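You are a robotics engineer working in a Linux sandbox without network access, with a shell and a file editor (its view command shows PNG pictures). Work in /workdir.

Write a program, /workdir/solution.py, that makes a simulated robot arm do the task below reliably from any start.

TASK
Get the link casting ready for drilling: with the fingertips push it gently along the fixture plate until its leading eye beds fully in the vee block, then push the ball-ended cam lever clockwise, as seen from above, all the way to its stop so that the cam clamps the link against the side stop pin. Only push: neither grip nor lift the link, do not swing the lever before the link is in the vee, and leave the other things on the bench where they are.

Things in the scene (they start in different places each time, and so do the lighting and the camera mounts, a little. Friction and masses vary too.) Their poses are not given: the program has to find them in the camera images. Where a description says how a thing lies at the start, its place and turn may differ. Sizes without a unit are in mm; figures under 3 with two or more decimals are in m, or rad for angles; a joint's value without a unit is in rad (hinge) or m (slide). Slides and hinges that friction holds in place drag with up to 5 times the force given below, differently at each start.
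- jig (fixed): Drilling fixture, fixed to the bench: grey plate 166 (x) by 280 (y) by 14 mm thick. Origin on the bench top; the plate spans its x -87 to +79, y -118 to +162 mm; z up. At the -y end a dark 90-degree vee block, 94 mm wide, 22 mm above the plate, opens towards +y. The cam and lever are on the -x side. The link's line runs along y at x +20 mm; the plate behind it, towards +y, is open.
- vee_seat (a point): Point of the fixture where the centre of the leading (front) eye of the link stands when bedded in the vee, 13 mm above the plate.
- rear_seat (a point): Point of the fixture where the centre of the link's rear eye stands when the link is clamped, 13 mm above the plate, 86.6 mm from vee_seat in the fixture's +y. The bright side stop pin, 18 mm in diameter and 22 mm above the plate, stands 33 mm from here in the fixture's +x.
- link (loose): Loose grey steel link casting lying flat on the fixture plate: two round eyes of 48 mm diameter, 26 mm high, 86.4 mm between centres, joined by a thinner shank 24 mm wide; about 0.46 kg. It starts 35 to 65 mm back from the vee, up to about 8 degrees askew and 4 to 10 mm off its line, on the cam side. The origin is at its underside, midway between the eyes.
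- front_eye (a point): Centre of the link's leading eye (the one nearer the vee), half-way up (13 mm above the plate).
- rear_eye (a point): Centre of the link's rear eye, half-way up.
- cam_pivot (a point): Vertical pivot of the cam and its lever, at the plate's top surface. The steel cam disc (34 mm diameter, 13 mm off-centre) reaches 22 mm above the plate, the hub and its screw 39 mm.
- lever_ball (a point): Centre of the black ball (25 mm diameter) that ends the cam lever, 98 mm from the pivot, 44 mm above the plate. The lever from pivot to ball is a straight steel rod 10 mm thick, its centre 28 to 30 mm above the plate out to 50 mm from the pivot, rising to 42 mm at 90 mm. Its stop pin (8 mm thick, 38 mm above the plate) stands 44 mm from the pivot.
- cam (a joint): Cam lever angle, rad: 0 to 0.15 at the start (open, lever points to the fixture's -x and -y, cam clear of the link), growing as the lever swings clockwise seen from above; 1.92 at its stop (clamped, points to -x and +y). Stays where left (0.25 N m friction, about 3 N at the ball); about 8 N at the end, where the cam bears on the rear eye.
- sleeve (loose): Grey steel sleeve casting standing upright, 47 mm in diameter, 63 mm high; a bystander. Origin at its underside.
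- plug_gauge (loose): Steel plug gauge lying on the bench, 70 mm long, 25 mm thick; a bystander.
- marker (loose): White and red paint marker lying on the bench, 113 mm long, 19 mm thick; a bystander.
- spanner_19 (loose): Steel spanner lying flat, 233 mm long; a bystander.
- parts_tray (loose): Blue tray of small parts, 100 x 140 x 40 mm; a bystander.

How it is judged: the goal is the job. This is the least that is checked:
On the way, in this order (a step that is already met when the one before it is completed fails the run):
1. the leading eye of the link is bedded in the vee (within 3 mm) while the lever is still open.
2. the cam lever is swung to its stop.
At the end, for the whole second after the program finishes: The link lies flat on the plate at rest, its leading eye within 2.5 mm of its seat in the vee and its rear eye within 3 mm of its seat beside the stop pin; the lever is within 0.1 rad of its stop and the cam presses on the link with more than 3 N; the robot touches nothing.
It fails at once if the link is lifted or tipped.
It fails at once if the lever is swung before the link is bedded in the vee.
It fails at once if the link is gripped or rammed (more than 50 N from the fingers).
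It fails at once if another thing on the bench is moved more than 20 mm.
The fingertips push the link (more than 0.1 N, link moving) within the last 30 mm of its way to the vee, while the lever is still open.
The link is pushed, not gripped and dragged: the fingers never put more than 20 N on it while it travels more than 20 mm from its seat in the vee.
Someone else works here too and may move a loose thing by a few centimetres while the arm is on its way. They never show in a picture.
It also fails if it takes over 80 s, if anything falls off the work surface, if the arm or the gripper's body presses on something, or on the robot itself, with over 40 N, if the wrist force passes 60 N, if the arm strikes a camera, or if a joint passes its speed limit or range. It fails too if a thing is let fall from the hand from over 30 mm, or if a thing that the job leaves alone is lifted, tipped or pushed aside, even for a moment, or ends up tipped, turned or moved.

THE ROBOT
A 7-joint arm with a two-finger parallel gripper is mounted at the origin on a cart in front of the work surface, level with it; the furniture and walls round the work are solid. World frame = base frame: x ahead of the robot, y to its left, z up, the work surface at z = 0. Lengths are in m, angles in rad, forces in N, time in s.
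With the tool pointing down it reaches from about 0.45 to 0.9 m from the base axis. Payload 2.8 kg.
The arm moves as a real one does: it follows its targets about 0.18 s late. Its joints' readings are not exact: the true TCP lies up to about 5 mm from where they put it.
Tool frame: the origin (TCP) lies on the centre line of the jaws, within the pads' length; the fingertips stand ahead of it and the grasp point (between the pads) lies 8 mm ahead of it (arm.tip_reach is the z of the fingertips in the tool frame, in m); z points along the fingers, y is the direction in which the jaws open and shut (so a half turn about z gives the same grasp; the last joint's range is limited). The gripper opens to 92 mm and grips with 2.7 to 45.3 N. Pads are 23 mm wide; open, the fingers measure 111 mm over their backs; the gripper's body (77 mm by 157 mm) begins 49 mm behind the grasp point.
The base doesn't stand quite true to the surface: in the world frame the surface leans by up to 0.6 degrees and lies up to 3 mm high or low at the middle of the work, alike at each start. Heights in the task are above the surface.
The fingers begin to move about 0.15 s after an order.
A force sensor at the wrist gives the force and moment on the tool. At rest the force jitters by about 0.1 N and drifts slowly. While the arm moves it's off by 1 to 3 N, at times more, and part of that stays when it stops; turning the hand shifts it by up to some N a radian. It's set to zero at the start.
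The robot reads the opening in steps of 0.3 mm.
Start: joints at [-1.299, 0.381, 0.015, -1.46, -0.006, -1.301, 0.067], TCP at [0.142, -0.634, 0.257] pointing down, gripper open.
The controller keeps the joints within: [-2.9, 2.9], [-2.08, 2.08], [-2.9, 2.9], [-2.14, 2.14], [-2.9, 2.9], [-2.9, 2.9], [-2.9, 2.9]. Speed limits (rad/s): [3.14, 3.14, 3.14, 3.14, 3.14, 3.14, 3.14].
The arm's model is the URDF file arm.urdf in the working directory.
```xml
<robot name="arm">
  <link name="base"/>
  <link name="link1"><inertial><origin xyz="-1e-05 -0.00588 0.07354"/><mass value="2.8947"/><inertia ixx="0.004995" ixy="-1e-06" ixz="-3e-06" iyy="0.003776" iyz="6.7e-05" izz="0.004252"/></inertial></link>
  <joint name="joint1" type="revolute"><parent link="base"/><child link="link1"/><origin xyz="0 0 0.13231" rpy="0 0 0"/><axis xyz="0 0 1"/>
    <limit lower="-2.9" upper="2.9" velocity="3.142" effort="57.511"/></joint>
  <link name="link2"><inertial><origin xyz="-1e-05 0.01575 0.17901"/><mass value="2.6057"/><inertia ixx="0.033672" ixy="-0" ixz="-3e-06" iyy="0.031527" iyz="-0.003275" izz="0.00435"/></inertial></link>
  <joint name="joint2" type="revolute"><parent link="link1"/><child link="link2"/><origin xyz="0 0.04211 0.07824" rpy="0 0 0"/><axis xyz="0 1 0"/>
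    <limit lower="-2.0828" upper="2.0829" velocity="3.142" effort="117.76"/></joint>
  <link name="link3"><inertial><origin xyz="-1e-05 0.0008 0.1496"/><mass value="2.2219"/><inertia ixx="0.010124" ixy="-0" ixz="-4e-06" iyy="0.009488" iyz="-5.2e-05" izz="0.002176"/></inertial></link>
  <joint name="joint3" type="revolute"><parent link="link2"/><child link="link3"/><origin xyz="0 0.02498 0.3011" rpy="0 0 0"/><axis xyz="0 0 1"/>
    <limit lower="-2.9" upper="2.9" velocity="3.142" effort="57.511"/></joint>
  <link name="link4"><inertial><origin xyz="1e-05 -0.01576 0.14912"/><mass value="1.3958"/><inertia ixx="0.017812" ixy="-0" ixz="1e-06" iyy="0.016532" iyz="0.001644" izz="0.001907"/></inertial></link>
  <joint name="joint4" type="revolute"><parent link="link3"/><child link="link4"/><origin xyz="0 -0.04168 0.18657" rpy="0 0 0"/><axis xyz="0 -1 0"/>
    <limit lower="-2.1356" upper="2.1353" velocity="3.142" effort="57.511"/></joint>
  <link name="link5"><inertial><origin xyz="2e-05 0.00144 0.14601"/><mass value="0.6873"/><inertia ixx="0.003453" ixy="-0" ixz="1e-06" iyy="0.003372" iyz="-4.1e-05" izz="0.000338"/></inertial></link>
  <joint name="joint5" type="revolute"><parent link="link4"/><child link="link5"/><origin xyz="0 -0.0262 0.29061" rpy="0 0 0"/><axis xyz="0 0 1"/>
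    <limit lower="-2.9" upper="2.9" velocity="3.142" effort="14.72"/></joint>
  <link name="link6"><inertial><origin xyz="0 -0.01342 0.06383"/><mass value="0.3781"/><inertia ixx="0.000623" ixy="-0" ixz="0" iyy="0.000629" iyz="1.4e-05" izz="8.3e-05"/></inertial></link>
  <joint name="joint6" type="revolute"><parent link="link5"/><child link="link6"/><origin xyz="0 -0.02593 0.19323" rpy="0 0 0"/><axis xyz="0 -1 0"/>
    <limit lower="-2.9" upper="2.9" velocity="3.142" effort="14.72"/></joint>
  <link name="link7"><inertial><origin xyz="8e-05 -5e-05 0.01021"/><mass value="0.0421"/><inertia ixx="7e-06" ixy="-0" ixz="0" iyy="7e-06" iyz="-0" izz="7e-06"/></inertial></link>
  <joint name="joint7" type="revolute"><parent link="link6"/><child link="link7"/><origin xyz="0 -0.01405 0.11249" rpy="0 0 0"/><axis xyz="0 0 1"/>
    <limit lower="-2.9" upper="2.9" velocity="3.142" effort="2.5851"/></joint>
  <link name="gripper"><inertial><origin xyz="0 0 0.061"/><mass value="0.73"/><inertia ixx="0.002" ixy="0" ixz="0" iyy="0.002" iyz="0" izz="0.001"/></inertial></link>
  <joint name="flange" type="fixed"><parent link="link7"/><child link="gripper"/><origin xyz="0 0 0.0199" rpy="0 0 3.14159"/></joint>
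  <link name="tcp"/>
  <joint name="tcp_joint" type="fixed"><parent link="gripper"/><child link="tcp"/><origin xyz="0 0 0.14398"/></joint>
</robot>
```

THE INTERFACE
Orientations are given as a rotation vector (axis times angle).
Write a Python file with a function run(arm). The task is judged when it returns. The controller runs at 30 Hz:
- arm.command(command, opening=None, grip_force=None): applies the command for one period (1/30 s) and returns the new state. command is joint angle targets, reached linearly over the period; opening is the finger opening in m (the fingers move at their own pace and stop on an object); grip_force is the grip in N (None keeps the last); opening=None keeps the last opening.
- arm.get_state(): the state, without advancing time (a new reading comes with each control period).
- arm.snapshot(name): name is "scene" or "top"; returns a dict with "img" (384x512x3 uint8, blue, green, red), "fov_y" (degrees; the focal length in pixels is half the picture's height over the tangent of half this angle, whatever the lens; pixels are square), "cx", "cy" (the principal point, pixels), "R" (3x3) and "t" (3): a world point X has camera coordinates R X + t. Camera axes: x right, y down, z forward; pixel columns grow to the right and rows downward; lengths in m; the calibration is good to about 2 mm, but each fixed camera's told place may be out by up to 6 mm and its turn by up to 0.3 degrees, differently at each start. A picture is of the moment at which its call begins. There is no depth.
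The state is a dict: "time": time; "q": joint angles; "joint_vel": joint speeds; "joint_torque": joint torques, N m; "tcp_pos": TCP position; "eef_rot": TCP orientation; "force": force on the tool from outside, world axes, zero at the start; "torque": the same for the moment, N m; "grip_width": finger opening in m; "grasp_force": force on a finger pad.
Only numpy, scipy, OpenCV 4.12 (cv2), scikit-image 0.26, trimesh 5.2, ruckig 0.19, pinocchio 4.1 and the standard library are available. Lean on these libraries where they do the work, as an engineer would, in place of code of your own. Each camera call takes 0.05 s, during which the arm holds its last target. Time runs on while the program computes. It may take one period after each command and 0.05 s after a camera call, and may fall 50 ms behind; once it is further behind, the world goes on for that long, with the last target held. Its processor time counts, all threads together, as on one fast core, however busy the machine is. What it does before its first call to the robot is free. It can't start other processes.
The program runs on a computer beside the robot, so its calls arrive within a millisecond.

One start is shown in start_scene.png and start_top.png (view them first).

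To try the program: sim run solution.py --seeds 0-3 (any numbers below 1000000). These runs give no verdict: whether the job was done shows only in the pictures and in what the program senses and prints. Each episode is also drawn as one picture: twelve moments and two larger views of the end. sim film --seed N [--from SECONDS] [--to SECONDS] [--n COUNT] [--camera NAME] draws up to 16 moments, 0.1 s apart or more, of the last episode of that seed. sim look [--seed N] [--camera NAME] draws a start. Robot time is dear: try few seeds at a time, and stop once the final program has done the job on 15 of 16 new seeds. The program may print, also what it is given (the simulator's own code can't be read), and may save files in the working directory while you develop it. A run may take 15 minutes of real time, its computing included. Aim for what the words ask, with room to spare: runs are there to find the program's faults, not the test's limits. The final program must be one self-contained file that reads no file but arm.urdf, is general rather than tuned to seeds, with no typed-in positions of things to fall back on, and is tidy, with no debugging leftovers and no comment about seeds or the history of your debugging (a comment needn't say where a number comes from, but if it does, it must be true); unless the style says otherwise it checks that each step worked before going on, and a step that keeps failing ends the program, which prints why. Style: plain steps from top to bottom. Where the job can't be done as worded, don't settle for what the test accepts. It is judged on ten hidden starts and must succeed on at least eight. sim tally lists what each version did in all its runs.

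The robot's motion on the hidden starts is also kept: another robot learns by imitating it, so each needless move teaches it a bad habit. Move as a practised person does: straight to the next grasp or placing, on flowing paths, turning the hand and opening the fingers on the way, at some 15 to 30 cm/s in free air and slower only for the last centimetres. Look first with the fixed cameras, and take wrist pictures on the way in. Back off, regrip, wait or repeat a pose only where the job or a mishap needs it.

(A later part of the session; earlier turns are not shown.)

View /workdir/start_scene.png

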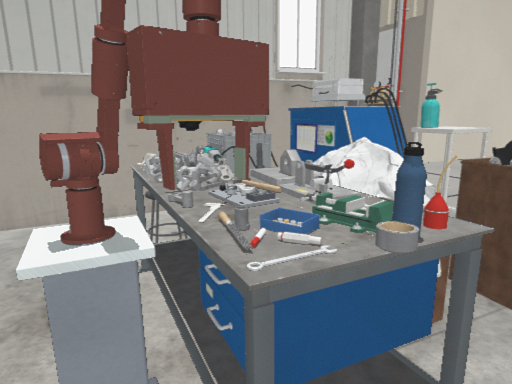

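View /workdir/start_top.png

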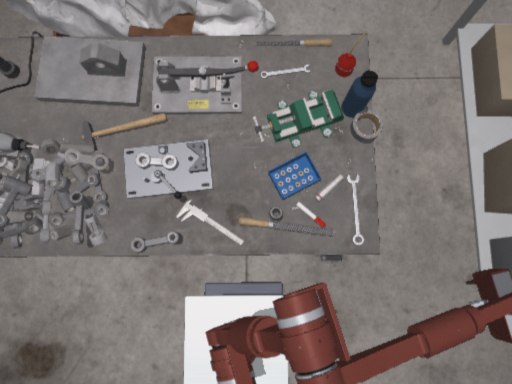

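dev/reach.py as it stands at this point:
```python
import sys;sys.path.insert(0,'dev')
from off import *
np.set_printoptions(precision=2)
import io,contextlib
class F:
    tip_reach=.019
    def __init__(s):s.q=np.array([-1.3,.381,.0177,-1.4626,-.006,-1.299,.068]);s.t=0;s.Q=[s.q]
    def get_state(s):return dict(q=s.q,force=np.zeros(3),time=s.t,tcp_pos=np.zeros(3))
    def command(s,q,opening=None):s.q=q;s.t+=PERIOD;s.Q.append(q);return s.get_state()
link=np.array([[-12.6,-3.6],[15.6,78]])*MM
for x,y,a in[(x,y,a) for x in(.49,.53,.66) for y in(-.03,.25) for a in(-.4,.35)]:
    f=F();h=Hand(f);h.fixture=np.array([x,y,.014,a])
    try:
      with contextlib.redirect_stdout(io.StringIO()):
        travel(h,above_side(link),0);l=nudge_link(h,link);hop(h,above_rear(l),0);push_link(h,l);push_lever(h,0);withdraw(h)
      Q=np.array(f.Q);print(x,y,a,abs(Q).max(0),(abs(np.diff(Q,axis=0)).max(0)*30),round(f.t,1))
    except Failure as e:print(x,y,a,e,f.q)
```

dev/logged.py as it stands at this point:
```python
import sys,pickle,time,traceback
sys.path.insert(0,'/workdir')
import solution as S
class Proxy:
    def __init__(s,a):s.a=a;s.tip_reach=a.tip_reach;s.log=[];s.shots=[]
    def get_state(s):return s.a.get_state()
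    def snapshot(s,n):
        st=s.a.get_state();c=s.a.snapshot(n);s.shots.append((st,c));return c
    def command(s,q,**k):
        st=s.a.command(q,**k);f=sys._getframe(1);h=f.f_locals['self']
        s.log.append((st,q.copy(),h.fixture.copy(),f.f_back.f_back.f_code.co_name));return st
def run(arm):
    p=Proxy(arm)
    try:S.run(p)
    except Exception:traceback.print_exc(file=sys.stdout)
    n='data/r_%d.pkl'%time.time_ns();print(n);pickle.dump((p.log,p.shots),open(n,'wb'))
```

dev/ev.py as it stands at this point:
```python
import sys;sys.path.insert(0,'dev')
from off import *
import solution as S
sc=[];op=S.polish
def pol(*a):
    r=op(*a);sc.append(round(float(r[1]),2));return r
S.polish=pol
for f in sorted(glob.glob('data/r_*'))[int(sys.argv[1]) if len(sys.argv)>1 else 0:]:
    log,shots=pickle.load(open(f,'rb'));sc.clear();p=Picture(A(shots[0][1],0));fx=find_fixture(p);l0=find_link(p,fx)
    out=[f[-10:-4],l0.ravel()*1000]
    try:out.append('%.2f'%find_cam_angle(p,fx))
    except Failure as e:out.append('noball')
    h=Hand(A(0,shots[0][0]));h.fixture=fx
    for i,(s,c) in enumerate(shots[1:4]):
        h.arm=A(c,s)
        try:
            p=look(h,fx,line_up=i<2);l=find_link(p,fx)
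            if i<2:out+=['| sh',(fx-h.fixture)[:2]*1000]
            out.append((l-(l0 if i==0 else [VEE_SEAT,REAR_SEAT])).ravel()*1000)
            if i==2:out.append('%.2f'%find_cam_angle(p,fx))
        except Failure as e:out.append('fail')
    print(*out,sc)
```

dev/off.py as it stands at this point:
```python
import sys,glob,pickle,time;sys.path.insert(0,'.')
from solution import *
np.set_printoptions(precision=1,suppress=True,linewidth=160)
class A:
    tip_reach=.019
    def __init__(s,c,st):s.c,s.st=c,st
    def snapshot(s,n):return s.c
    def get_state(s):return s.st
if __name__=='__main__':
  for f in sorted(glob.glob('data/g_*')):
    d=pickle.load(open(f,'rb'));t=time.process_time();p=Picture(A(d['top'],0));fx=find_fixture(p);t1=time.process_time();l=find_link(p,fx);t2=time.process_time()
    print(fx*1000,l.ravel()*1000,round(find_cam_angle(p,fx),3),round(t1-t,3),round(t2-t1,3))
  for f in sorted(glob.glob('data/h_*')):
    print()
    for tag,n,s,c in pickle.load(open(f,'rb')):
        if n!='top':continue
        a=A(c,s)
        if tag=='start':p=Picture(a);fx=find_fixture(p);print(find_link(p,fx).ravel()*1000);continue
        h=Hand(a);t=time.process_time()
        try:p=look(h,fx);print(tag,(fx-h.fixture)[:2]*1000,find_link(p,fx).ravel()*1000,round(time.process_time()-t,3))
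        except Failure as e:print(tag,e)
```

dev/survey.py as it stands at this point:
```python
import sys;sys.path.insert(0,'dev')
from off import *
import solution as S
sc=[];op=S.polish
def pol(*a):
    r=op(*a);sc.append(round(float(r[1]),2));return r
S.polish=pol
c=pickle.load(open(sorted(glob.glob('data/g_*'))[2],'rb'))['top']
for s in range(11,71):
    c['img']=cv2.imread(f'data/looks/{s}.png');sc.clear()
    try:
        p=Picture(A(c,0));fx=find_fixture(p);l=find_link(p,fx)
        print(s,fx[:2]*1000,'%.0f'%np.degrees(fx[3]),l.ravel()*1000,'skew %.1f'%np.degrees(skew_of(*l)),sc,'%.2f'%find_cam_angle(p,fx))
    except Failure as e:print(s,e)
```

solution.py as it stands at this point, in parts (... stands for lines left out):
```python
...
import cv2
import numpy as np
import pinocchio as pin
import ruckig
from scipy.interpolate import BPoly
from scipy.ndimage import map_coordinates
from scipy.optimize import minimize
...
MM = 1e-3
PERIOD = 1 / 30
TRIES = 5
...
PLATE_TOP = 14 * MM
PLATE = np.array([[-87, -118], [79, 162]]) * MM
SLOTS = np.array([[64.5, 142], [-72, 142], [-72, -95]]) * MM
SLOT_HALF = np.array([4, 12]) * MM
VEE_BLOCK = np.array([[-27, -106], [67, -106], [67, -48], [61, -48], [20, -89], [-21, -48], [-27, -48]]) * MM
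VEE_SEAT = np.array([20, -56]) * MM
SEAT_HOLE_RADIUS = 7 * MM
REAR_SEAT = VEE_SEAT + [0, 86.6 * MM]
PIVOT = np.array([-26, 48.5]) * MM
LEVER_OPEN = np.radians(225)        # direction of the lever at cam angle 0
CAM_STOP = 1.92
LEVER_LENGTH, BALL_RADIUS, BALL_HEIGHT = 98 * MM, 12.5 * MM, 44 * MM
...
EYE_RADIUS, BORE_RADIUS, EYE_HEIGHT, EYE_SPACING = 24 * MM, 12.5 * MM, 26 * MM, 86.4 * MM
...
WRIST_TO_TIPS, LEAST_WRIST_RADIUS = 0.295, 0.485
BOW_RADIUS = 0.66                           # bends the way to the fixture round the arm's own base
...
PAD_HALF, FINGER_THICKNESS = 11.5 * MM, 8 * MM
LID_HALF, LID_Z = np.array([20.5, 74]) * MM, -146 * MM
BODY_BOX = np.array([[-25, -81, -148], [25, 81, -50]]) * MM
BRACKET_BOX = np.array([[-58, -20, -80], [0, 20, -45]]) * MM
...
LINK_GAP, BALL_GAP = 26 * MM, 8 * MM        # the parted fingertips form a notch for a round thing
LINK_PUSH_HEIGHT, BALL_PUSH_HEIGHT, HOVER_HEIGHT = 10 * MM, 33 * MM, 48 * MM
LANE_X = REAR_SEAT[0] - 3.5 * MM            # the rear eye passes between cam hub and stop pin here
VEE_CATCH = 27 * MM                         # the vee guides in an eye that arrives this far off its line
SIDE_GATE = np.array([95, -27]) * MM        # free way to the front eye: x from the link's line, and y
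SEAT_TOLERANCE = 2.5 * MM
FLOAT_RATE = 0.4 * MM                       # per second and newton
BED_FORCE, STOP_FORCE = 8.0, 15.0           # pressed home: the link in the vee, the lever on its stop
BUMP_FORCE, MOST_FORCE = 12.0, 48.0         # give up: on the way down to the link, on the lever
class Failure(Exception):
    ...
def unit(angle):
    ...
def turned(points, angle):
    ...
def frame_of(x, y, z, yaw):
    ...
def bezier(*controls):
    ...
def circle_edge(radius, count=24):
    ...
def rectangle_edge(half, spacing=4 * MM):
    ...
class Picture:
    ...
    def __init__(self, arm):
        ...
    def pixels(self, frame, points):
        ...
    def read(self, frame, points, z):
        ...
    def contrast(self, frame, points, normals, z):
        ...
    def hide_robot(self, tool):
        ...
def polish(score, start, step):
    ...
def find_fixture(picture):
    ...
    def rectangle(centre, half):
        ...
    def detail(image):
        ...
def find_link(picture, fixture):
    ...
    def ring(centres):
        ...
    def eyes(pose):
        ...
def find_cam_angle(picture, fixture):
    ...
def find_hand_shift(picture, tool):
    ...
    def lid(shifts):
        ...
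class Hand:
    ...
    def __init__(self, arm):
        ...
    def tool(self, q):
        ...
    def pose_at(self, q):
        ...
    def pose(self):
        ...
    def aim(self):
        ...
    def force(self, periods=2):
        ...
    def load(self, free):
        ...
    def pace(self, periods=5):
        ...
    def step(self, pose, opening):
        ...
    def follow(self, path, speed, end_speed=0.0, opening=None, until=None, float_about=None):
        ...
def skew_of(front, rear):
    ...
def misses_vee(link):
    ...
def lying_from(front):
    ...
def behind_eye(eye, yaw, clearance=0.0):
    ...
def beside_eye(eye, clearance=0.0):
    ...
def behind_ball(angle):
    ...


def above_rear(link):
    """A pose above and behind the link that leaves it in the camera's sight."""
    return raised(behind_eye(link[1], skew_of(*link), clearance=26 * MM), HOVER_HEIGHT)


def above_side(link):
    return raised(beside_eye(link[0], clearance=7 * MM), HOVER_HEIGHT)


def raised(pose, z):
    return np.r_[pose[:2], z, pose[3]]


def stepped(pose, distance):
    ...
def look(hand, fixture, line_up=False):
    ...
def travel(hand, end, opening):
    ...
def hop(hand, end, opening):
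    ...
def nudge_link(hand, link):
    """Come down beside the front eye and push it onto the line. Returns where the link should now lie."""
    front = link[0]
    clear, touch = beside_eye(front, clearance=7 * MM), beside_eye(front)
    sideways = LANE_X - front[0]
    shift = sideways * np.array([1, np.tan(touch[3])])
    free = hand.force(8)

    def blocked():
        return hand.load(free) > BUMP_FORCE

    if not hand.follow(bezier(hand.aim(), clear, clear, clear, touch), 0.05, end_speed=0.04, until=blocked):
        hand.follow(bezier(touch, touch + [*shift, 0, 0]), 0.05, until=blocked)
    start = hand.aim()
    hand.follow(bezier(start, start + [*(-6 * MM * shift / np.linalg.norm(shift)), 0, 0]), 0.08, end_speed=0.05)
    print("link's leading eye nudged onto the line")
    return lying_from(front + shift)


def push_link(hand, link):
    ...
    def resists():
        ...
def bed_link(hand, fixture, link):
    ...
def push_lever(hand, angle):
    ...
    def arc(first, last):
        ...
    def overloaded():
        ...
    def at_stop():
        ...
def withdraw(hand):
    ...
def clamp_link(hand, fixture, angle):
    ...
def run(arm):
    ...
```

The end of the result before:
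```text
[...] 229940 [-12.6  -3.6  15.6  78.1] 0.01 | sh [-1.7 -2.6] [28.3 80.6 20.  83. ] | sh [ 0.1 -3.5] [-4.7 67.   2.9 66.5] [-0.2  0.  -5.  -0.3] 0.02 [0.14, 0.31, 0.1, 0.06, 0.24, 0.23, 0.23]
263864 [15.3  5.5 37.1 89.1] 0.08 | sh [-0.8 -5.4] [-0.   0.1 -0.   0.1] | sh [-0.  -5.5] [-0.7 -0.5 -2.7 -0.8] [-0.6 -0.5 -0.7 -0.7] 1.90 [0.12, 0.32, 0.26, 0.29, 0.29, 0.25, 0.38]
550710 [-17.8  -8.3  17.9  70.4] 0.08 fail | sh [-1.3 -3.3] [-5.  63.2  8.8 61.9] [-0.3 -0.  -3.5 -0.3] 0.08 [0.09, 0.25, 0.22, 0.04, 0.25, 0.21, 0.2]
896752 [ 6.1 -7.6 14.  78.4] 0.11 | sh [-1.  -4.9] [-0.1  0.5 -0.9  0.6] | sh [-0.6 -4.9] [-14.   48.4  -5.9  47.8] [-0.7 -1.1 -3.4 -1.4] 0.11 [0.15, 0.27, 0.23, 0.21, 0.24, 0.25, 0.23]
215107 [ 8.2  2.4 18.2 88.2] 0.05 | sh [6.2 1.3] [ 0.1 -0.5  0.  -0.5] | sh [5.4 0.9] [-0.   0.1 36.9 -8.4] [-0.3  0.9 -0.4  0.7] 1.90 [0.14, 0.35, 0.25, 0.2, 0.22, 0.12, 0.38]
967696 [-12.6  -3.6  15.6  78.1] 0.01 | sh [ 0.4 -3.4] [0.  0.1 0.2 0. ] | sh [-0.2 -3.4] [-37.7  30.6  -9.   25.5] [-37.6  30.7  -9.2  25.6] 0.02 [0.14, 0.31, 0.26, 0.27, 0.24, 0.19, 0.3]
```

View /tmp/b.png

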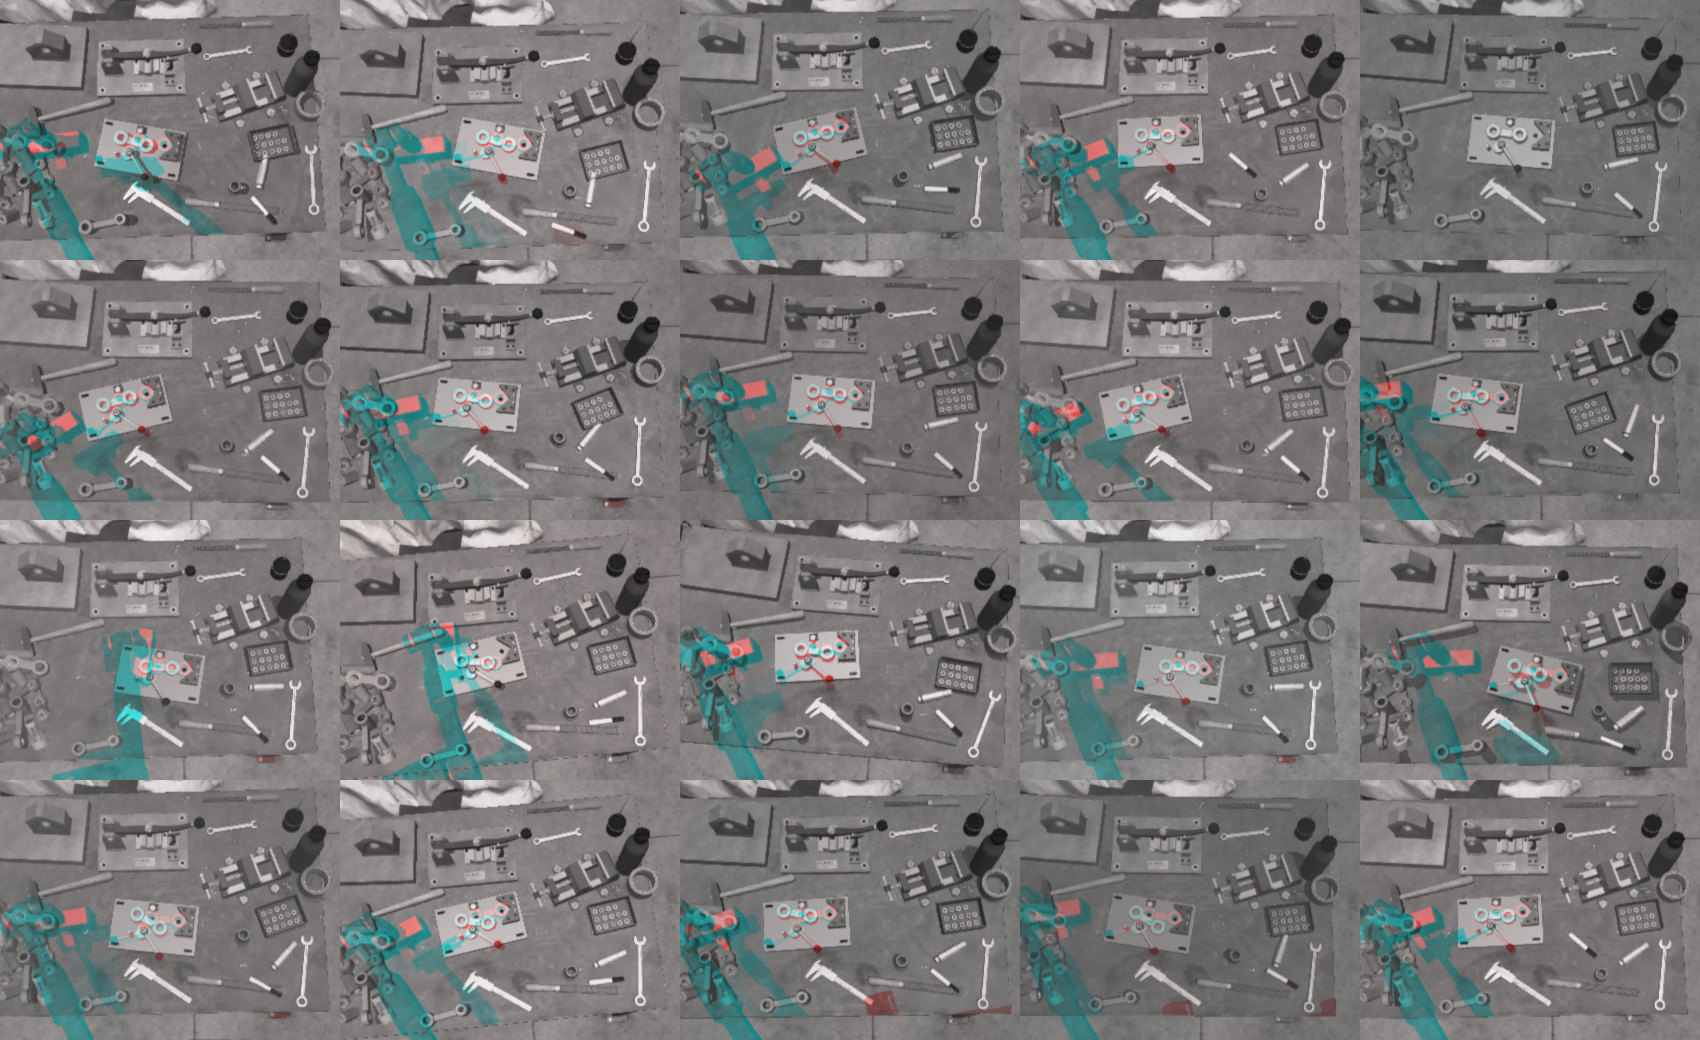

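```bash
cd /workdir; python3 - <<'E'
s=open('solution.py').read()
def rep(a,b):
    global s
    assert s.count(a)==1,a
    s=s.replace(a,b)
rep('''def above_side(link):
    return raised(beside_eye(link[0], clearance=7 * MM), HOVER_HEIGHT)
''','''def above_side(link):
    """A pose above and beside the front eye, turned so that the wrist leaves the lid in the camera's sight."""
    return np.r_[beside_eye(link[0], clearance=7 * MM)[:2], HOVER_HEIGHT + 10 * MM, -0.2]
''')
rep('''    if not hand.follow(bezier(hand.aim(), clear, clear, clear, touch), 0.05, end_speed=0.04, until=blocked):
''','''    descent = bezier(hand.aim(), raised(clear, HOVER_HEIGHT), raised(clear, EYE_HEIGHT), clear, clear, clear, touch)
    if not hand.follow(descent, 0.05, end_speed=0.04, until=blocked):
''')
rep('''    print("link's leading eye nudged onto the line")''','''    print("link nudged sideways to point into the vee")''')
open('solution.py','w').write(s)
E
python3 dev/reach.py; cat solution.py; sim run dev/logged.py --seeds 8,15,68; python3 dev/ev.py 24 | cut -c1-220
```

```text
0.49 -0.03 -0.4 [1.3  0.45 0.02 2.08 0.03 1.3  1.88] [0.62 0.38 0.   0.47 0.06 0.6  2.32] 17.5
0.49 -0.03 0.35 [1.3  0.38 0.02 2.09 0.04 1.37 2.72] [0.6  0.34 0.   0.33 0.03 0.53 2.5 ] 17.4
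0.49 0.25 -0.4 [1.3  0.62 0.02 2.06 0.01 1.3  1.24] [0.66 0.38 0.   0.61 0.06 0.51 2.46] 18.4
0.49 0.25 0.35 [1.3  0.5  0.02 2.06 0.01 1.3  2.11] [0.65 0.33 0.   0.41 0.04 0.52 2.46] 18.3
0.53 -0.03 -0.4 [1.3  0.51 0.02 2.07 0.02 1.3  1.87] [0.59 0.36 0.   0.48 0.05 0.52 2.46] 17.6
0.53 -0.03 0.35 [1.3  0.39 0.02 2.07 0.03 1.3  2.7 ] [0.57 0.33 0.   0.28 0.04 0.53 2.46] 17.5
0.53 0.25 -0.4 [1.3  0.67 0.02 2.02 0.01 1.3  1.27] [0.63 0.37 0.   0.63 0.02 0.51 2.46] 18.5
0.53 0.25 0.35 [1.3  0.55 0.02 2.06 0.01 1.3  2.14] [0.62 0.32 0.   0.4  0.03 0.5  2.46] 18.4
0.66 -0.03 -0.4 [1.3  0.72 0.02 1.9  0.01 1.3  1.84] [0.52 0.33 0.   0.52 0.02 0.48 2.46] 17.8
0.66 -0.03 0.35 [1.3  0.6  0.02 1.99 0.01 1.3  2.67] [0.51 0.3  0.   0.27 0.02 0.48 2.46] 17.7
0.66 0.25 -0.4 [1.3  0.89 0.02 1.81 0.01 1.43 1.38] [0.57 0.37 0.   0.78 0.02 0.54 2.46] 18.6
0.66 0.25 0.35 [1.3  0.72 0.02 1.83 0.01 1.3  2.23] [0.56 0.31 0.   0.38 0.02 0.46 2.46] 18.5
"""Push the link into the vee of the drilling fixture, then swing the cam lever to its stop.

The top camera finds the fixture, the link and the lever. It also sees the white lid of the
gripper, which ties the camera's idea of the world to the arm's. Both pushes end on force.

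A hand pose is (x, y, z, yaw) of the fingertips, pointing down; yaw is the direction of the jaws.
Poses are in the fixture's frame unless said otherwise, with z counted from the top of the plate.
"""
import cv2
import numpy as np
import pinocchio as pin
import ruckig
from scipy.interpolate import BPoly
from scipy.ndimage import map_coordinates
from scipy.optimize import minimize

cv2.setNumThreads(1)
MM = 1e-3
PERIOD = 1 / 30
TRIES = 5

# Fixture
PLATE_TOP = 14 * MM
PLATE = np.array([[-87, -118], [79, 162]]) * MM
SLOTS = np.array([[64.5, 142], [-72, 142], [-72, -95]]) * MM
SLOT_HALF = np.array([4, 12]) * MM
VEE_BLOCK = np.array([[-27, -106], [67, -106], [67, -48], [61, -48], [20, -89], [-21, -48], [-27, -48]]) * MM
VEE_SEAT = np.array([20, -56]) * MM
SEAT_HOLE_RADIUS = 7 * MM
REAR_SEAT = VEE_SEAT + [0, 86.6 * MM]
PIVOT = np.array([-26, 48.5]) * MM
LEVER_OPEN = np.radians(225)        # direction of the lever at cam angle 0
CAM_STOP = 1.92
LEVER_LENGTH, BALL_RADIUS, BALL_HEIGHT = 98 * MM, 12.5 * MM, 44 * MM

# Link
EYE_RADIUS, BORE_RADIUS, EYE_HEIGHT, EYE_SPACING = 24 * MM, 12.5 * MM, 26 * MM, 86.4 * MM

# Arm
WRIST_TO_TIPS, LEAST_WRIST_RADIUS = 0.295, 0.485
BOW_RADIUS = 0.66                           # bends the way to the fixture round the arm's own base

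# Gripper, in the tool frame
PAD_HALF, FINGER_THICKNESS = 11.5 * MM, 8 * MM
LID_HALF, LID_Z = np.array([20.5, 74]) * MM, -146 * MM
BODY_BOX = np.array([[-25, -81, -148], [25, 81, -50]]) * MM
BRACKET_BOX = np.array([[-58, -20, -80], [0, 20, -45]]) * MM

# Pushing
LINK_GAP, BALL_GAP = 26 * MM, 8 * MM        # the parted fingertips form a notch for a round thing
LINK_PUSH_HEIGHT, BALL_PUSH_HEIGHT, HOVER_HEIGHT = 10 * MM, 33 * MM, 48 * MM
LANE_X = REAR_SEAT[0] - 3.5 * MM            # the rear eye passes between cam hub and stop pin here
VEE_CATCH = 27 * MM                         # the vee guides in an eye that arrives this far off its line
SIDE_GATE = np.array([95, -27]) * MM        # free way to the front eye: x from the link's line, and y
SEAT_TOLERANCE = 2.5 * MM
FLOAT_RATE = 0.4 * MM                       # per second and newton
BED_FORCE, STOP_FORCE = 8.0, 15.0           # pressed home: the link in the vee, the lever on its stop
BUMP_FORCE, MOST_FORCE = 12.0, 48.0         # give up: on the way down to the link, on the lever


class Failure(Exception):
    """The job cannot go on."""


# ---------------------------------------------------------------- geometry

def unit(angle):
    return np.stack([np.cos(angle), np.sin(angle)], axis=-1)


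def turned(points, angle):
    return points @ np.array([unit(angle), unit(angle + np.pi / 2)])


def frame_of(x, y, z, yaw):
    return pin.SE3(pin.rpy.rpyToMatrix(0, 0, yaw), np.array([x, y, z], float))


def bezier(*controls):
    return BPoly(np.array(controls)[:, None, :], [0, 1])(np.linspace(0, 1, 200))


def circle_edge(radius, count=24):
    """Points of a circle, and their outward normals."""
    normals = unit(np.linspace(0, 2 * np.pi, count, endpoint=False))
    return radius * normals, normals


def rectangle_edge(half, spacing=4 * MM):
    """Points along the sides of a centred rectangle, and their outward normals."""
    points, normals = [], []
    for across in (0, 1):
        reach = half[1 - across] - spacing
        along = np.linspace(-reach, reach, int(2 * reach / spacing) + 1)[:, None] * np.eye(2)[1 - across]
        for normal in (np.eye(2)[across], -np.eye(2)[across]):
            points.append(along + normal * half)
            normals.append(np.tile(normal, (len(along), 1)))
    return np.vstack(points), np.vstack(normals)


# ---------------------------------------------------------------- seeing

class Picture:
    """A picture from the top camera, which can be read at points of the world."""

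    def __init__(self, arm):
        shot = arm.snapshot("top")
        focal = shot["img"].shape[0] / 2 / np.tan(np.radians(shot["fov_y"]) / 2)
        lens = np.array([[focal, 0, shot["cx"]], [0, focal, shot["cy"]], [0, 0, 1]])
        self.projection = lens @ np.c_[shot["R"], shot["t"]]
        _, green, red = cv2.split(shot["img"].astype(np.float32))
        self.brightness = np.sqrt(green / np.median(green[::8, ::8]))
        self.robot = (red > 1.4 * green + 5).astype(np.uint8)

    def pixels(self, frame, points):
        matrix = self.projection @ frame.homogeneous
        image = points @ matrix[:, :3].T + matrix[:, 3]
        return image[..., :2] / image[..., 2:]

    def read(self, frame, points, z):
        """Brightness at the (x, y) points of a frame, at height z in it."""
        pixels = self.pixels(frame, np.insert(points, 2, z, axis=-1))
        return map_coordinates(self.brightness, [pixels[..., 1], pixels[..., 0]], order=1, cval=np.nan)

    def contrast(self, frame, points, normals, z):
        """How much darker it gets across an outline, along its normals; hidden parts count as nil."""
        inner, outer = self.read(frame, np.stack([points - 2.2 * MM * normals, points + 2.2 * MM * normals]), z)
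        return np.nan_to_num(inner - outer).mean(axis=-1)

    def hide_robot(self, tool):
        """Blank out the red arm and the gripper, which stands at the given tool frame."""
        for box in (BODY_BOX, BRACKET_BOX):
            corners = np.stack(np.meshgrid(*box.T), axis=-1).reshape(-1, 3)
            cv2.fillConvexPoly(self.robot, cv2.convexHull(self.pixels(tool, corners).round().astype(np.int32)), 1)
        self.brightness[cv2.dilate(self.robot, np.ones((3, 3))) > 0] = np.nan


def polish(score, start, step):
    """The best parameters near start, and their score."""
    start, step = np.array(start, float), np.array(step)
    simplex = np.vstack([np.zeros(len(start)), np.eye(len(start))])
    best = minimize(lambda k: -score(start + k * step), simplex[0], method="Nelder-Mead",
                    options={"initial_simplex": simplex, "xatol": 0.05, "fatol": 1.0})
    return start + best.x * step, -best.fun


def find_fixture(picture):
    """World pose (x, y, z, yaw) of the top of the plate: a template search, then a fit to its edges."""
    cell, size, fine = 4 * MM, 90, 4
    xs, ys = np.arange(0.25, 1.05, cell), np.arange(-0.6, 0.6, cell)
    bench = np.nan_to_num(picture.read(pin.SE3.Identity(), np.stack(np.meshgrid(xs, ys), axis=-1), PLATE_TOP), nan=1)

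    def rectangle(centre, half):
        return centre + half * [[-1, -1], [1, -1], [1, 1], [-1, 1]]

    def detail(image):
        return image - cv2.GaussianBlur(image, (0, 0), 4)

    plate_centre, plate_half = PLATE.mean(axis=0), (PLATE[1] - PLATE[0]) / 2
    shapes = [(rectangle(plate_centre, plate_half), 1), (VEE_BLOCK, -0.3),
              (VEE_SEAT + circle_edge(SEAT_HOLE_RADIUS)[0], -1)]
    shapes += [(rectangle(slot, SLOT_HALF), -1) for slot in SLOTS]
    bench, matches = detail(bench), []
    for yaw in np.radians(np.arange(-39, 40, 3)):
        drawing = np.zeros((size * fine, size * fine), np.float32)
        for outline, shade in shapes:
            corners = (turned(outline, yaw) / cell + size / 2) * fine - 0.5
            cv2.fillPoly(drawing, [corners.round().astype(np.int32)], shade)
        template = detail(cv2.resize(drawing, (size, size), interpolation=cv2.INTER_AREA))
        _, match, _, (i, j) = cv2.minMaxLoc(cv2.matchTemplate(bench, template, cv2.TM_CCOEFF_NORMED))
        matches.append((match, xs[i] + (size - 1) / 2 * cell, ys[j] + (size - 1) / 2 * cell, yaw))
    match, *start = max(matches)
    if match < 0.25:
        raise Failure("the fixture is not to be seen")

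    points, normals = rectangle_edge(plate_half)
    (x, y, yaw), _ = polish(
        lambda p: picture.contrast(frame_of(*p[:2], PLATE_TOP, p[2]), plate_centre + points, normals, 0),
        start, [2 * MM, 2 * MM, 0.015])
    return np.array([x, y, PLATE_TOP, yaw])


def find_link(picture, fixture):
    """Centres of the front and rear eye: the best pair of bright rings, one link's length apart."""
    frame = frame_of(*fixture)
    (rim, outward), (bore, inward) = circle_edge(EYE_RADIUS), circle_edge(BORE_RADIUS, 8)
    points, normals = np.vstack([rim, bore]), np.vstack([outward, -inward])

    def ring(centres):
        return picture.contrast(frame, centres[..., None, :] + points, normals, EYE_HEIGHT)

    def eyes(pose):
        return np.array([pose[:2], pose[:2] + EYE_SPACING * unit(np.pi / 2 + pose[2])])

    cell = 3 * MM
    grid = np.stack(np.meshgrid(np.arange(-45 * MM, 75 * MM, cell), np.arange(-64 * MM, PLATE[1, 1], cell)), axis=-1)
    rings, pairs = ring(grid), []
    for skew in np.radians(np.arange(-40, 41, 2)):
        to_rear = np.c_[np.eye(2), -EYE_SPACING / cell * unit(np.pi / 2 + skew)]
        _, score, _, (i, j) = cv2.minMaxLoc(rings + cv2.warpAffine(rings, to_rear, rings.shape[::-1]))
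        pairs.append((score, *grid[j, i], skew))
    pose, score = polish(lambda p: ring(eyes(p)).sum(), max(pairs)[1:], [1.5 * MM, 1.5 * MM, 0.02])
    if score < 0.05:
        raise Failure("the link is not to be seen on the plate")
    return eyes(pose)


def find_cam_angle(picture, fixture):
    """The cam angle at which the outline of the lever's black ball stands out best."""
    angles = np.arange(-0.15, CAM_STOP + 0.15, 0.005)
    points, normals = circle_edge(BALL_RADIUS)
    balls = PIVOT + LEVER_LENGTH * unit(LEVER_OPEN - angles)
    scores = picture.contrast(frame_of(*fixture), balls[:, None] + points, -normals, BALL_HEIGHT)
    if scores.max() < 0.12:
        raise Failure("the lever's ball is not to be seen")
    return angles[scores.argmax()]


def find_hand_shift(picture, tool):
    """World (x, y) from where the joints put the gripper's lid to where the picture shows it."""
    points, normals = rectangle_edge(LID_HALF)

    def lid(shifts):
        return picture.contrast(tool, shifts[..., None, :] + points, normals, LID_Z)

    span = np.arange(-20, 21, 2.5) * MM
    grid = np.stack(np.meshgrid(span, span), axis=-1).reshape(-1, 2)
    shift, score = polish(lid, grid[lid(grid).argmax()], [1.5 * MM, 1.5 * MM])
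    if score < 0.06:
        raise Failure("the gripper's lid is not to be seen")
    return tool.rotation[:2, :2] @ shift


# ---------------------------------------------------------------- moving

class Hand:
    """Moves the fingertips along paths given in the fixture's frame."""

    def __init__(self, arm):
        self.model = pin.buildModelFromUrdf("arm.urdf")
        self.data, self.tcp = self.model.createData(), self.model.getFrameId("tcp")
        self.arm, self.states = arm, [arm.get_state()]
        self.target = np.array(self.states[-1]["q"], float)
        self.fixture = np.zeros(4)      # world pose of the fixture, as the arm's joints measure it
        self.speed = self.lift = 0.0

    def tool(self, q):
        pin.framesForwardKinematics(self.model, self.data, np.asarray(q, float))
        return self.data.oMf[self.tcp].copy()

    def pose_at(self, q):
        tool = frame_of(*self.fixture).actInv(self.tool(q))
        yaw = np.arctan2(tool.rotation[1, 1], tool.rotation[0, 1])
        wound = q[0] - q[6] - np.pi / 2 - self.fixture[3]       # roughly the yaw, but with its whole turns
        yaw += 2 * np.pi * np.round((wound - yaw) / (2 * np.pi))
        return np.r_[tool.act(np.array([0, 0, self.arm.tip_reach])), yaw]

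    def pose(self):
        return self.pose_at(self.states[-1]["q"])

    def aim(self):
        return self.pose_at(self.target)

    def force(self, periods=2):
        return np.mean([state["force"] for state in self.states[-periods:]], axis=0)

    def load(self, free):
        """Size of the force on the hand, over a reading taken while it was free."""
        return np.linalg.norm(self.force() - free)

    def pace(self, periods=5):
        """Measured speed over the latest periods."""
        then, now = self.states[-1 - periods], self.states[-1]
        return np.linalg.norm(now["tcp_pos"] - then["tcp_pos"]) / (now["time"] - then["time"])

    def step(self, pose, opening):
        """Command a pose for one period. Joint 3 stays as it is, which keeps the elbow up.

        Close to the base the hand leans outward, since the elbow cannot fold any further.
        """
        tips = frame_of(*self.fixture) * frame_of(*pose)
        radius = np.linalg.norm(tips.translation[:2])
        lean = max(0.0, LEAST_WRIST_RADIUS - radius) / WRIST_TO_TIPS
        tips.rotation = pin.exp3(lean * np.cross([0, 0, 1], tips.translation) / radius) @ tips.rotation
        goal = tips * pin.SE3(np.array([[0., 1, 0], [1, 0, 0], [0, 0, -1]]), np.array([0, 0, self.arm.tip_reach]))
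        q, free = self.target.copy(), [0, 1, 3, 4, 5, 6]
        for _ in range(4):
            jacobian = pin.computeFrameJacobian(self.model, self.data, q, self.tcp)
            q[free] += np.linalg.solve(jacobian[:, free], pin.log6(self.tool(q).actInv(goal)).vector)
        if (np.any(np.abs(q) > self.model.upperPositionLimit - 0.02)
                or np.any(np.abs(q - self.target) > 0.8 * PERIOD * self.model.velocityLimit)):
            raise Failure("the path is out of the arm's reach")
        self.target = q
        self.states.append(self.arm.command(q, opening=opening))

    def follow(self, path, speed, end_speed=0.0, opening=None, until=None, float_about=None):
        """Run smoothly along a list of poses. Returns True if `until` stopped the hand on the way.

        The fingers go to `opening` only once they are above the link, so that they never pinch it.
        Given a free force reading as `float_about`, the hand yields up or down to vertical force.
        """
        lengths = np.r_[0, np.linalg.norm(np.diff(path[:, :3], axis=0), axis=1).cumsum()]
        request, timing = ruckig.InputParameter(1), ruckig.Trajectory(1)
        request.current_velocity, request.max_velocity = [self.speed], [speed]
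        request.target_position, request.target_velocity = [lengths[-1]], [end_speed]
        request.max_acceleration, request.max_jerk = [0.6], [4.0]
        ruckig.Ruckig(1).calculate(request, timing)
        for time in np.linspace(0, timing.duration, max(1, round(timing.duration / PERIOD)) + 1)[1:]:
            (length,), (self.speed,), _ = timing.at_time(time)
            pose = np.array([np.interp(length, lengths, column) for column in path.T])
            if float_about is None:
                self.lift = 0.0
            else:
                upward = (self.force() - float_about)[2]
                self.lift = np.clip(self.lift + FLOAT_RATE * upward * PERIOD, -3 * MM, 6 * MM)
            above_link = self.pose()[2] > EYE_HEIGHT + 5 * MM
            self.step(pose + [0, 0, self.lift, 0], opening if above_link else None)
            if until and until():
                self.speed = 0.0
                return True
        return False


# ---------------------------------------------------------------- where the hand goes

def skew_of(front, rear):
    return np.arctan2(front[0] - rear[0], rear[1] - front[1])


def misses_vee(link):
    """Whether a push from behind, which takes out about half of the skew, would miss the vee's mouth."""
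    to_mouth = max(0.0, link[0, 1] - (VEE_SEAT[1] + EYE_RADIUS))
    return abs(link[0, 0] + to_mouth * np.tan(skew_of(*link) / 2) - VEE_SEAT[0]) > VEE_CATCH


def lying_from(front):
    """A guess at the link from its front eye alone, for when the hand hides the rear one."""
    return np.array([front, [LANE_X, front[1] + EYE_SPACING]])


def behind_eye(eye, yaw, clearance=0.0):
    """The pose in which the parted fingertips are `clearance` short of touching an eye from behind."""
    reach = np.sqrt(EYE_RADIUS ** 2 - (LINK_GAP / 2) ** 2) + PAD_HALF + clearance
    return np.r_[eye + reach * unit(yaw + np.pi / 2), LINK_PUSH_HEIGHT, yaw]


def beside_eye(eye, clearance=0.0):
    """The pose in which the back of the shut fingers is `clearance` short of an eye that is off the line."""
    side = np.sign(eye[0] - VEE_SEAT[0])
    to_gate = [VEE_SEAT[0] + side * SIDE_GATE[0], SIDE_GATE[1]] - eye
    yaw = np.arctan(to_gate[1] / to_gate[0])
    return np.r_[eye + side * (EYE_RADIUS + FINGER_THICKNESS + clearance) * unit(yaw), LINK_PUSH_HEIGHT, yaw]


def behind_ball(angle):
    """The pose in which the fingertips touch the ball, at a cam angle, from its anticlockwise side.

    The hand turns a little less than the lever, to spare the last joint, and ends square to it.
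    """
    reach = np.sqrt(BALL_RADIUS ** 2 - (BALL_GAP / 2) ** 2) + PAD_HALF
    ball = PIVOT + LEVER_LENGTH * unit(LEVER_OPEN - angle)
    yaw = LEVER_OPEN - np.pi - angle - 0.1 * (CAM_STOP - angle)
    return stepped(np.r_[ball, BALL_PUSH_HEIGHT, yaw], -reach)


def above_rear(link):
    """A pose above and behind the link that leaves it in the camera's sight."""
    return raised(behind_eye(link[1], skew_of(*link), clearance=26 * MM), HOVER_HEIGHT)


def above_side(link):
    """A pose above and beside the front eye, turned so that the wrist leaves the lid in the camera's sight."""
    return np.r_[beside_eye(link[0], clearance=7 * MM)[:2], HOVER_HEIGHT + 10 * MM, -0.2]


def raised(pose, z):
    return np.r_[pose[:2], z, pose[3]]


def stepped(pose, distance):
    """The pose moved across the jaws: away from the link if positive, away from the ball if negative."""
    return pose + [*(distance * unit(pose[3] + np.pi / 2)), 0, 0]


# ---------------------------------------------------------------- the steps of the job

def look(hand, fixture, line_up=False):
    """A picture with the robot blanked out. With line_up, the arm's frame is first matched to it."""
    tool = hand.tool(hand.arm.get_state()["q"])
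    picture = Picture(hand.arm)
    if line_up:
        hand.fixture = fixture - [*find_hand_shift(picture, tool), 0, 0]
    tool.translation += (fixture - hand.fixture)[:3]
    picture.hide_robot(tool)
    return picture


def travel(hand, end, opening):
    """Swing over the bench and come down to a pose over the fixture, turning the hand on the way."""
    start = hand.aim()
    base = frame_of(*hand.fixture).inverse().translation[:2]
    outward = (start[:2] + end[:2]) / 2 - base
    bow = np.r_[base + BOW_RADIUS * outward / np.linalg.norm(outward), start[2], start[3] + 0.6 * (end[3] - start[3])]
    hand.follow(bezier(start, bow, raised(end, 0.14), end), 0.3, end_speed=0.05, opening=opening)


def hop(hand, end, opening):
    """Go up and over the things on the fixture to another pose above it."""
    start = hand.aim()
    up = raised(start, 0.075)
    hand.follow(bezier(start, up, up, raised(end, 0.075), end), 0.18, end_speed=0.04, opening=opening)


def nudge_link(hand, link):
    """Come down beside the front eye and push it onto the line. Returns where the link should now lie."""
    front = link[0]
    clear, touch = beside_eye(front, clearance=7 * MM), beside_eye(front)
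    sideways = LANE_X - front[0]
    shift = sideways * np.array([1, np.tan(touch[3])])
    free = hand.force(8)

    def blocked():
        return hand.load(free) > BUMP_FORCE

    descent = bezier(hand.aim(), raised(clear, HOVER_HEIGHT), raised(clear, EYE_HEIGHT), clear, clear, clear, touch)
    if not hand.follow(descent, 0.05, end_speed=0.04, until=blocked):
        hand.follow(bezier(touch, touch + [*shift, 0, 0]), 0.05, until=blocked)
    start = hand.aim()
    hand.follow(bezier(start, start + [*(-6 * MM * shift / np.linalg.norm(shift)), 0, 0]), 0.08, end_speed=0.05)
    print("link nudged sideways to point into the vee")
    return lying_from(front + shift)


def push_link(hand, link):
    """Come down behind the rear eye and push, straightening the link. Returns True if it came to resist."""
    rear, skew = link[1], skew_of(*link)
    near, bend = behind_eye(rear, skew, clearance=6 * MM), behind_eye(rear, skew, clearance=24 * MM)
    free = hand.force(8)
    if hand.follow(bezier(hand.aim(), raised(bend, 0.02), bend, near), 0.08, end_speed=0.04,
                   until=lambda: hand.load(free) > BUMP_FORCE):
        return False

    goal = np.array([LANE_X, REAR_SEAT[1]])
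    goal_skew = skew_of(VEE_SEAT, goal)
    slow_from = goal + [0, min(5 * MM, rear[1] - goal[1])]
    lane = bezier(np.r_[rear, skew], [LANE_X, (2 * rear[1] + slow_from[1]) / 3, skew], np.r_[slow_from, goal_skew])
    slide = np.array([near] + [behind_eye(point[:2], point[2]) for point in lane])
    bed = np.array([slide[-1], behind_eye(goal - [0, 20 * MM], goal_skew)])
    free = hand.force(8)

    def resists():
        return hand.load(free) > BED_FORCE

    return hand.follow(slide, 0.04, end_speed=0.015, until=resists) or hand.follow(bed, 0.015, until=resists)


def bed_link(hand, fixture, link):
    """Push the link into the vee. The hand hovers behind it; someone may have moved it meanwhile."""
    for _ in range(TRIES):
        expected, link = link, find_link(look(hand, fixture, line_up=True), fixture)
        if link[0, 1] > expected[0, 1] + 12 * MM:       # it lies further back, under the hand
            link = lying_from(link[0])
        elif misses_vee(link):
            hop(hand, above_side(link), opening=0.0)
            link = nudge_link(hand, link)
        else:
            resisted = push_link(hand, link)
            hand.follow(bezier(hand.aim(), stepped(hand.pose(), 7 * MM)), 0.08, end_speed=0.05)
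            link = lying_from(find_link(look(hand, fixture), fixture)[0])
            miss = np.linalg.norm(link[0] - VEE_SEAT)
            print(f"link pushed: leading eye {miss / MM:.1f} mm from its seat")
            if resisted and miss < SEAT_TOLERANCE:
                return
        hop(hand, above_rear(link), opening=LINK_GAP)
    raise Failure("the link does not bed in the vee")


def push_lever(hand, angle):
    """Hop to the ball and push it round. Returns True if the lever stalled where its stop is."""
    start, near = hand.aim(), behind_ball(angle - 0.07)
    bend = stepped(near, -24 * MM)
    over = max(start[2], 0.085)
    hand.follow(bezier(start, raised(stepped(start, 14 * MM), over), raised(bend, over), raised(bend, 0.06), bend, near),
                0.18, end_speed=0.05, opening=BALL_GAP)
    free = hand.force(8)

    def arc(first, last):
        return np.array([behind_ball(a) for a in np.linspace(first, last, 100)])

    def overloaded():
        return hand.load(free) > MOST_FORCE

    def at_stop():
        beyond = (hand.pose() - behind_ball(CAM_STOP))[:2] @ unit(LEVER_OPEN - CAM_STOP - np.pi / 2)
        return beyond > -5 * MM and (overloaded() or hand.pace() < 0.006 and hand.load(free) > STOP_FORCE)

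    slow_from = max(CAM_STOP - 0.04, angle)
    if not hand.follow(arc(angle - 0.07, slow_from), 0.1, end_speed=0.02, until=overloaded, float_about=free):
        hand.follow(arc(slow_from, CAM_STOP + 0.35), 0.02, until=lambda: at_stop() or overloaded(), float_about=free)
    print(f"lever pushed: {hand.load(free):.0f} N on the hand at the end")
    return at_stop()


def withdraw(hand):
    """Rise from the lever to where the camera sees the whole fixture."""
    start, away = hand.aim(), stepped(hand.pose(), -16 * MM)
    end = np.r_[start[0], PLATE[1, 1] + 60 * MM, 0.16, start[3]]
    hand.follow(bezier(start, away, away, raised(away, 0.15), end), 0.25)


def clamp_link(hand, fixture, angle):
    """Swing the lever to its stop and check, with the hand clear, that the link lies in its seats."""
    for _ in range(TRIES):
        stalled = push_lever(hand, angle)
        withdraw(hand)
        picture = look(hand, fixture)
        angle = find_cam_angle(picture, fixture)
        front_miss, rear_miss = np.linalg.norm(find_link(picture, fixture) - [VEE_SEAT, REAR_SEAT], axis=1)
        print(f"cam at {angle:.2f} rad; eyes {front_miss / MM:.1f} and {rear_miss / MM:.1f} mm from their seats")
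        if stalled and angle > CAM_STOP - 0.08:
            if max(front_miss, rear_miss) > SEAT_TOLERANCE:
                raise Failure("the lever is at its stop, but the link is off its seats")
            return
    raise Failure("the lever does not reach its stop")


def run(arm):
    try:
        hand = Hand(arm)

        # Find the fixture, the link and the lever.
        picture = Picture(arm)
        hand.fixture = fixture = find_fixture(picture)
        link = find_link(picture, fixture)
        angle = find_cam_angle(picture, fixture)
        if angle > 0.3:
            raise Failure("the lever is not open")

        # Get behind the link, straightening it on the way if it points past the vee.
        if misses_vee(link):
            travel(hand, above_side(link), opening=0.0)
            look(hand, fixture, line_up=True)
            link = nudge_link(hand, link)
            hop(hand, above_rear(link), opening=LINK_GAP)
        else:
            travel(hand, above_rear(link), opening=LINK_GAP)

        # Bed it and clamp it.
        bed_link(hand, fixture, link)
        clamp_link(hand, fixture, angle)
        print("done: the link is bedded and clamped")
    except Failure as failure:
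        print(f"stopped: {failure}")
seed 8: ran (18.48 s)
  peaks (forces smoothed over 0.04 s; joint_speed as a share of its limit): {'wrist_N': 28.76, 'joint_speed': 0.4}
  printed:
    link nudged sideways to point into the vee
    link pushed: leading eye 0.3 mm from its seat
    lever pushed: 22 N on the hand at the end
    cam at 1.88 rad; eyes 0.0 and 0.2 mm from their seats
    done: the link is bedded and clamped
    data/r_1799217072759476239.pkl
seed 15: ran (4.85 s, 0.05 s of it while the program computed)
  peaks (forces smoothed over 0.04 s; joint_speed as a share of its limit): {'wrist_N': 0.57, 'joint_speed': 0.2}
  printed:
    stopped: the path is out of the arm's reach
    data/r_1799217047187460383.pkl
seed 68: ran (15.27 s, 0.07 s of it while the program computed)
  peaks (forces smoothed over 0.04 s; joint_speed as a share of its limit): {'wrist_N': 30.1, 'joint_speed': 0.4}
  printed:
    link pushed: leading eye 0.8 mm from its seat
    lever pushed: 24 N on the hand at the end
    cam at 1.90 rad; eyes 0.7 and 1.0 mm from their seats
    done: the link is bedded and clamped
    data/r_1799217061122979380.pkl
seed 8 drawn, picture: /workdir/pics/film_36_8.png
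seed 15 drawn, picture: /workdir/pics/film_36_15.png
seed 68 drawn, picture: /workdir/pics/film_36_68.png
3 run
460383 [-7.   0.7 17.2 83.7] 0.07 | sh [-1.6  1.8] [ 23.6 -53.9  35.7 -58.5] [0.15, 0.27, 0.26, 0.06]
979380 [-1.2  2.  26.  84. ] 0.09 | sh [9.3 4.6] [-0.1 -0.1 -0.1 -0.2] | sh [9.4 3.7] [ 0.2 -0.7 -2.5 -0.9] [ 0.2 -0.7  0.3 -0.9] 1.90 [0.12, 0.33, 0.22, 0.31, 0.18, 0.24, 0.35]
476239 [-12.6  -3.6  15.6  78.1] 0.01 | sh [-0.9 -3.8] [28.4 80.6 20.1 83.1] | sh [ 0.1 -3.4] [-5.  67.5  3.  67. ] [-0.3  0.  -5.  -0.3] 0.01 [0.14, 0.31, 0.21, 0.07, 0.25, 0.22, 0.23]
```

```bash
cd /workdir; python3 - <<'E'
s=open('solution.py').read()
def rep(a,b):
    global s
    assert s.count(a)==1,a
    s=s.replace(a,b)
rep("np.diff(path[:, :3], axis=0), axis=1)","np.diff(path, axis=0) * [1, 1, 1, TURN_LENGTH], axis=1)")
rep("\n# Gripper, in","TURN_LENGTH = 40 * MM                       # a radian of turning is given the time of this much travel\n\n# Gripper, in")
rep('''    descent = bezier(hand.aim(), raised(clear, HOVER_HEIGHT), raised(clear, EYE_HEIGHT), clear, clear, clear, touch)
    if not hand.follow(descent, 0.05, end_speed=0.04, until=blocked):
        hand.follow(bezier(touch, touch + [*shift, 0, 0]), 0.05, until=blocked)
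''','''    descent = bezier(hand.aim(), raised(clear, EYE_HEIGHT + 10 * MM), clear, clear, clear, touch)
    stuck = (hand.follow(descent, 0.055, end_speed=0.05, until=blocked)
             or hand.follow(bezier(touch, touch + [*shift, 0, 0]), 0.05, until=blocked))
''')
rep('''    print("link nudged sideways to point into the vee")
    return lying_from(front + shift)''','''    print("the sideways nudge was blocked" if stuck else "link nudged sideways to point into the vee")
    return lying_from(front if stuck else front + shift)''')
rep('''    sideways = LANE_X - front[0]
    shift = sideways * np''','''    shift = (LANE_X - front[0]) * np''')
rep('''    over = max(start[2], 0.085)
    hand.follow(bezier(start, raised(stepped(start, 14 * MM), over), raised(bend, over), raised(bend, 0.06), bend, near),
                0.18, end_speed=0.05, opening=BALL_GAP)
''','''    top = max(start[2], 0.085)
    way = bezier(start, raised(stepped(start, 14 * MM), top), raised(bend, top), raised(bend, 0.06), bend, near)
    hand.follow(way, 0.18, end_speed=0.05, opening=BALL_GAP)
''')
rep("\"the path is out of the arm's reach\"","\"the path would take a joint past its range or speed\"")
open('solution.py','w').write(s)
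E
python3 dev/reach.py; sed 's/^    match, \*start = max(matches)/    match, *start = max(matches); M.append(match)/; s/^MM = 1e-3/MM = 1e-3; M=[]/; s/    if scores.max() < 0.12:/    M.append(scores.max())\n&/' solution.py > /tmp/sol2.py; python3 - <<'E'
import sys,glob,pickle,cv2,numpy as np;sys.path[:0]=['/tmp','dev']
import sol2 as S
from off import A
c=pickle.load(open(sorted(glob.glob('data/g_*'))[2],'rb'))['top']
for s in range(11,71):
    c['img']=cv2.imread(f'data/looks/{s}.png');p=S.Picture(A(c,0));S.find_cam_angle(p,S.find_fixture(p))
print(np.sort(S.M[::2])[:5],np.sort(S.M[1::2])[:5])
E
sim run dev/logged.py --seeds 15,43,69
```

```text
0.49 -0.03 -0.4 [1.3  0.45 0.02 2.07 0.03 1.3  1.88] [0.62 0.38 0.   0.47 0.06 0.6  1.07] 17.8
0.49 -0.03 0.35 [1.3  0.38 0.02 2.09 0.04 1.37 2.72] [0.59 0.34 0.   0.32 0.03 0.53 1.21] 17.8
0.49 0.25 -0.4 [1.3  0.62 0.02 2.06 0.01 1.3  1.24] [0.65 0.38 0.   0.61 0.06 0.51 1.01] 18.7
0.49 0.25 0.35 [1.3  0.5  0.02 2.06 0.01 1.3  2.11] [0.64 0.33 0.   0.41 0.03 0.52 1.05] 18.6
0.53 -0.03 -0.4 [1.3  0.51 0.02 2.07 0.02 1.3  1.87] [0.59 0.36 0.   0.48 0.05 0.52 1.04] 17.9
0.53 -0.03 0.35 [1.3  0.39 0.02 2.07 0.03 1.3  2.7 ] [0.57 0.33 0.   0.28 0.04 0.53 1.15] 17.8
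0.53 0.25 -0.4 [1.3  0.67 0.02 2.02 0.01 1.3  1.27] [0.62 0.37 0.   0.63 0.02 0.51 1.  ] 18.8
0.53 0.25 0.35 [1.3  0.55 0.02 2.06 0.01 1.3  2.14] [0.61 0.32 0.   0.4  0.02 0.5  1.04] 18.7
0.66 -0.03 -0.4 [1.3  0.72 0.02 1.9  0.01 1.3  1.84] [0.52 0.33 0.   0.52 0.02 0.48 0.99] 18.1
0.66 -0.03 0.35 [1.3  0.6  0.02 1.99 0.01 1.3  2.67] [0.5  0.3  0.   0.27 0.02 0.48 1.08] 18.0
0.66 0.25 -0.4 [1.3  0.89 0.02 1.81 0.01 1.43 1.38] [0.56 0.37 0.   0.78 0.02 0.54 0.97] 18.9
0.66 0.25 0.35 [1.3  0.72 0.02 1.83 0.01 1.3  2.23] [0.55 0.31 0.   0.38 0.02 0.46 1.02] 18.8
[0.3 0.4 0.4 0.4 0.4] [0.1 0.1 0.1 0.2 0.2]
seed 15: ran (18.02 s)
  peaks (forces smoothed over 0.04 s; joint_speed as a share of its limit): {'wrist_N': 24.16, 'joint_speed': 0.33}
  printed:
    link nudged sideways to point into the vee
    link pushed: leading eye 0.4 mm from its seat
    lever pushed: 17 N on the hand at the end
    cam at 1.90 rad; eyes 0.3 and 0.5 mm from their seats
    done: the link is bedded and clamped
    data/r_1799217162959212810.pkl
seed 43: ran (19.53 s, 0.05 s of it while the program computed)
  peaks (forces smoothed over 0.04 s; joint_speed as a share of its limit): {'wrist_N': 32.63, 'joint_speed': 0.38}
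  printed:
    link nudged sideways to point into the vee
    link pushed: leading eye 0.8 mm from its seat
    lever pushed: 27 N on the hand at the end
    cam at 1.90 rad; eyes 0.6 and 0.7 mm from their seats
    done: the link is bedded and clamped
    data/r_1799217166383751227.pkl
seed 69: ran (19.15 s, 0.07 s of it while the program computed)
  peaks (forces smoothed over 0.04 s; joint_speed as a share of its limit): {'wrist_N': 28.77, 'joint_speed': 0.37}
  printed:
    link nudged sideways to point into the vee
    link pushed: leading eye 0.8 mm from its seat
    lever pushed: 23 N on the hand at the end
    cam at 1.92 rad; eyes 0.7 and 0.4 mm from their seats
    done: the link is bedded and clamped
    data/r_1799217156247563083.pkl
seed 15 drawn, picture: /workdir/pics/film_39_15.png
seed 43 drawn, picture: /workdir/pics/film_39_43.png
seed 69 drawn, picture: /workdir/pics/film_39_69.png
3 run
```

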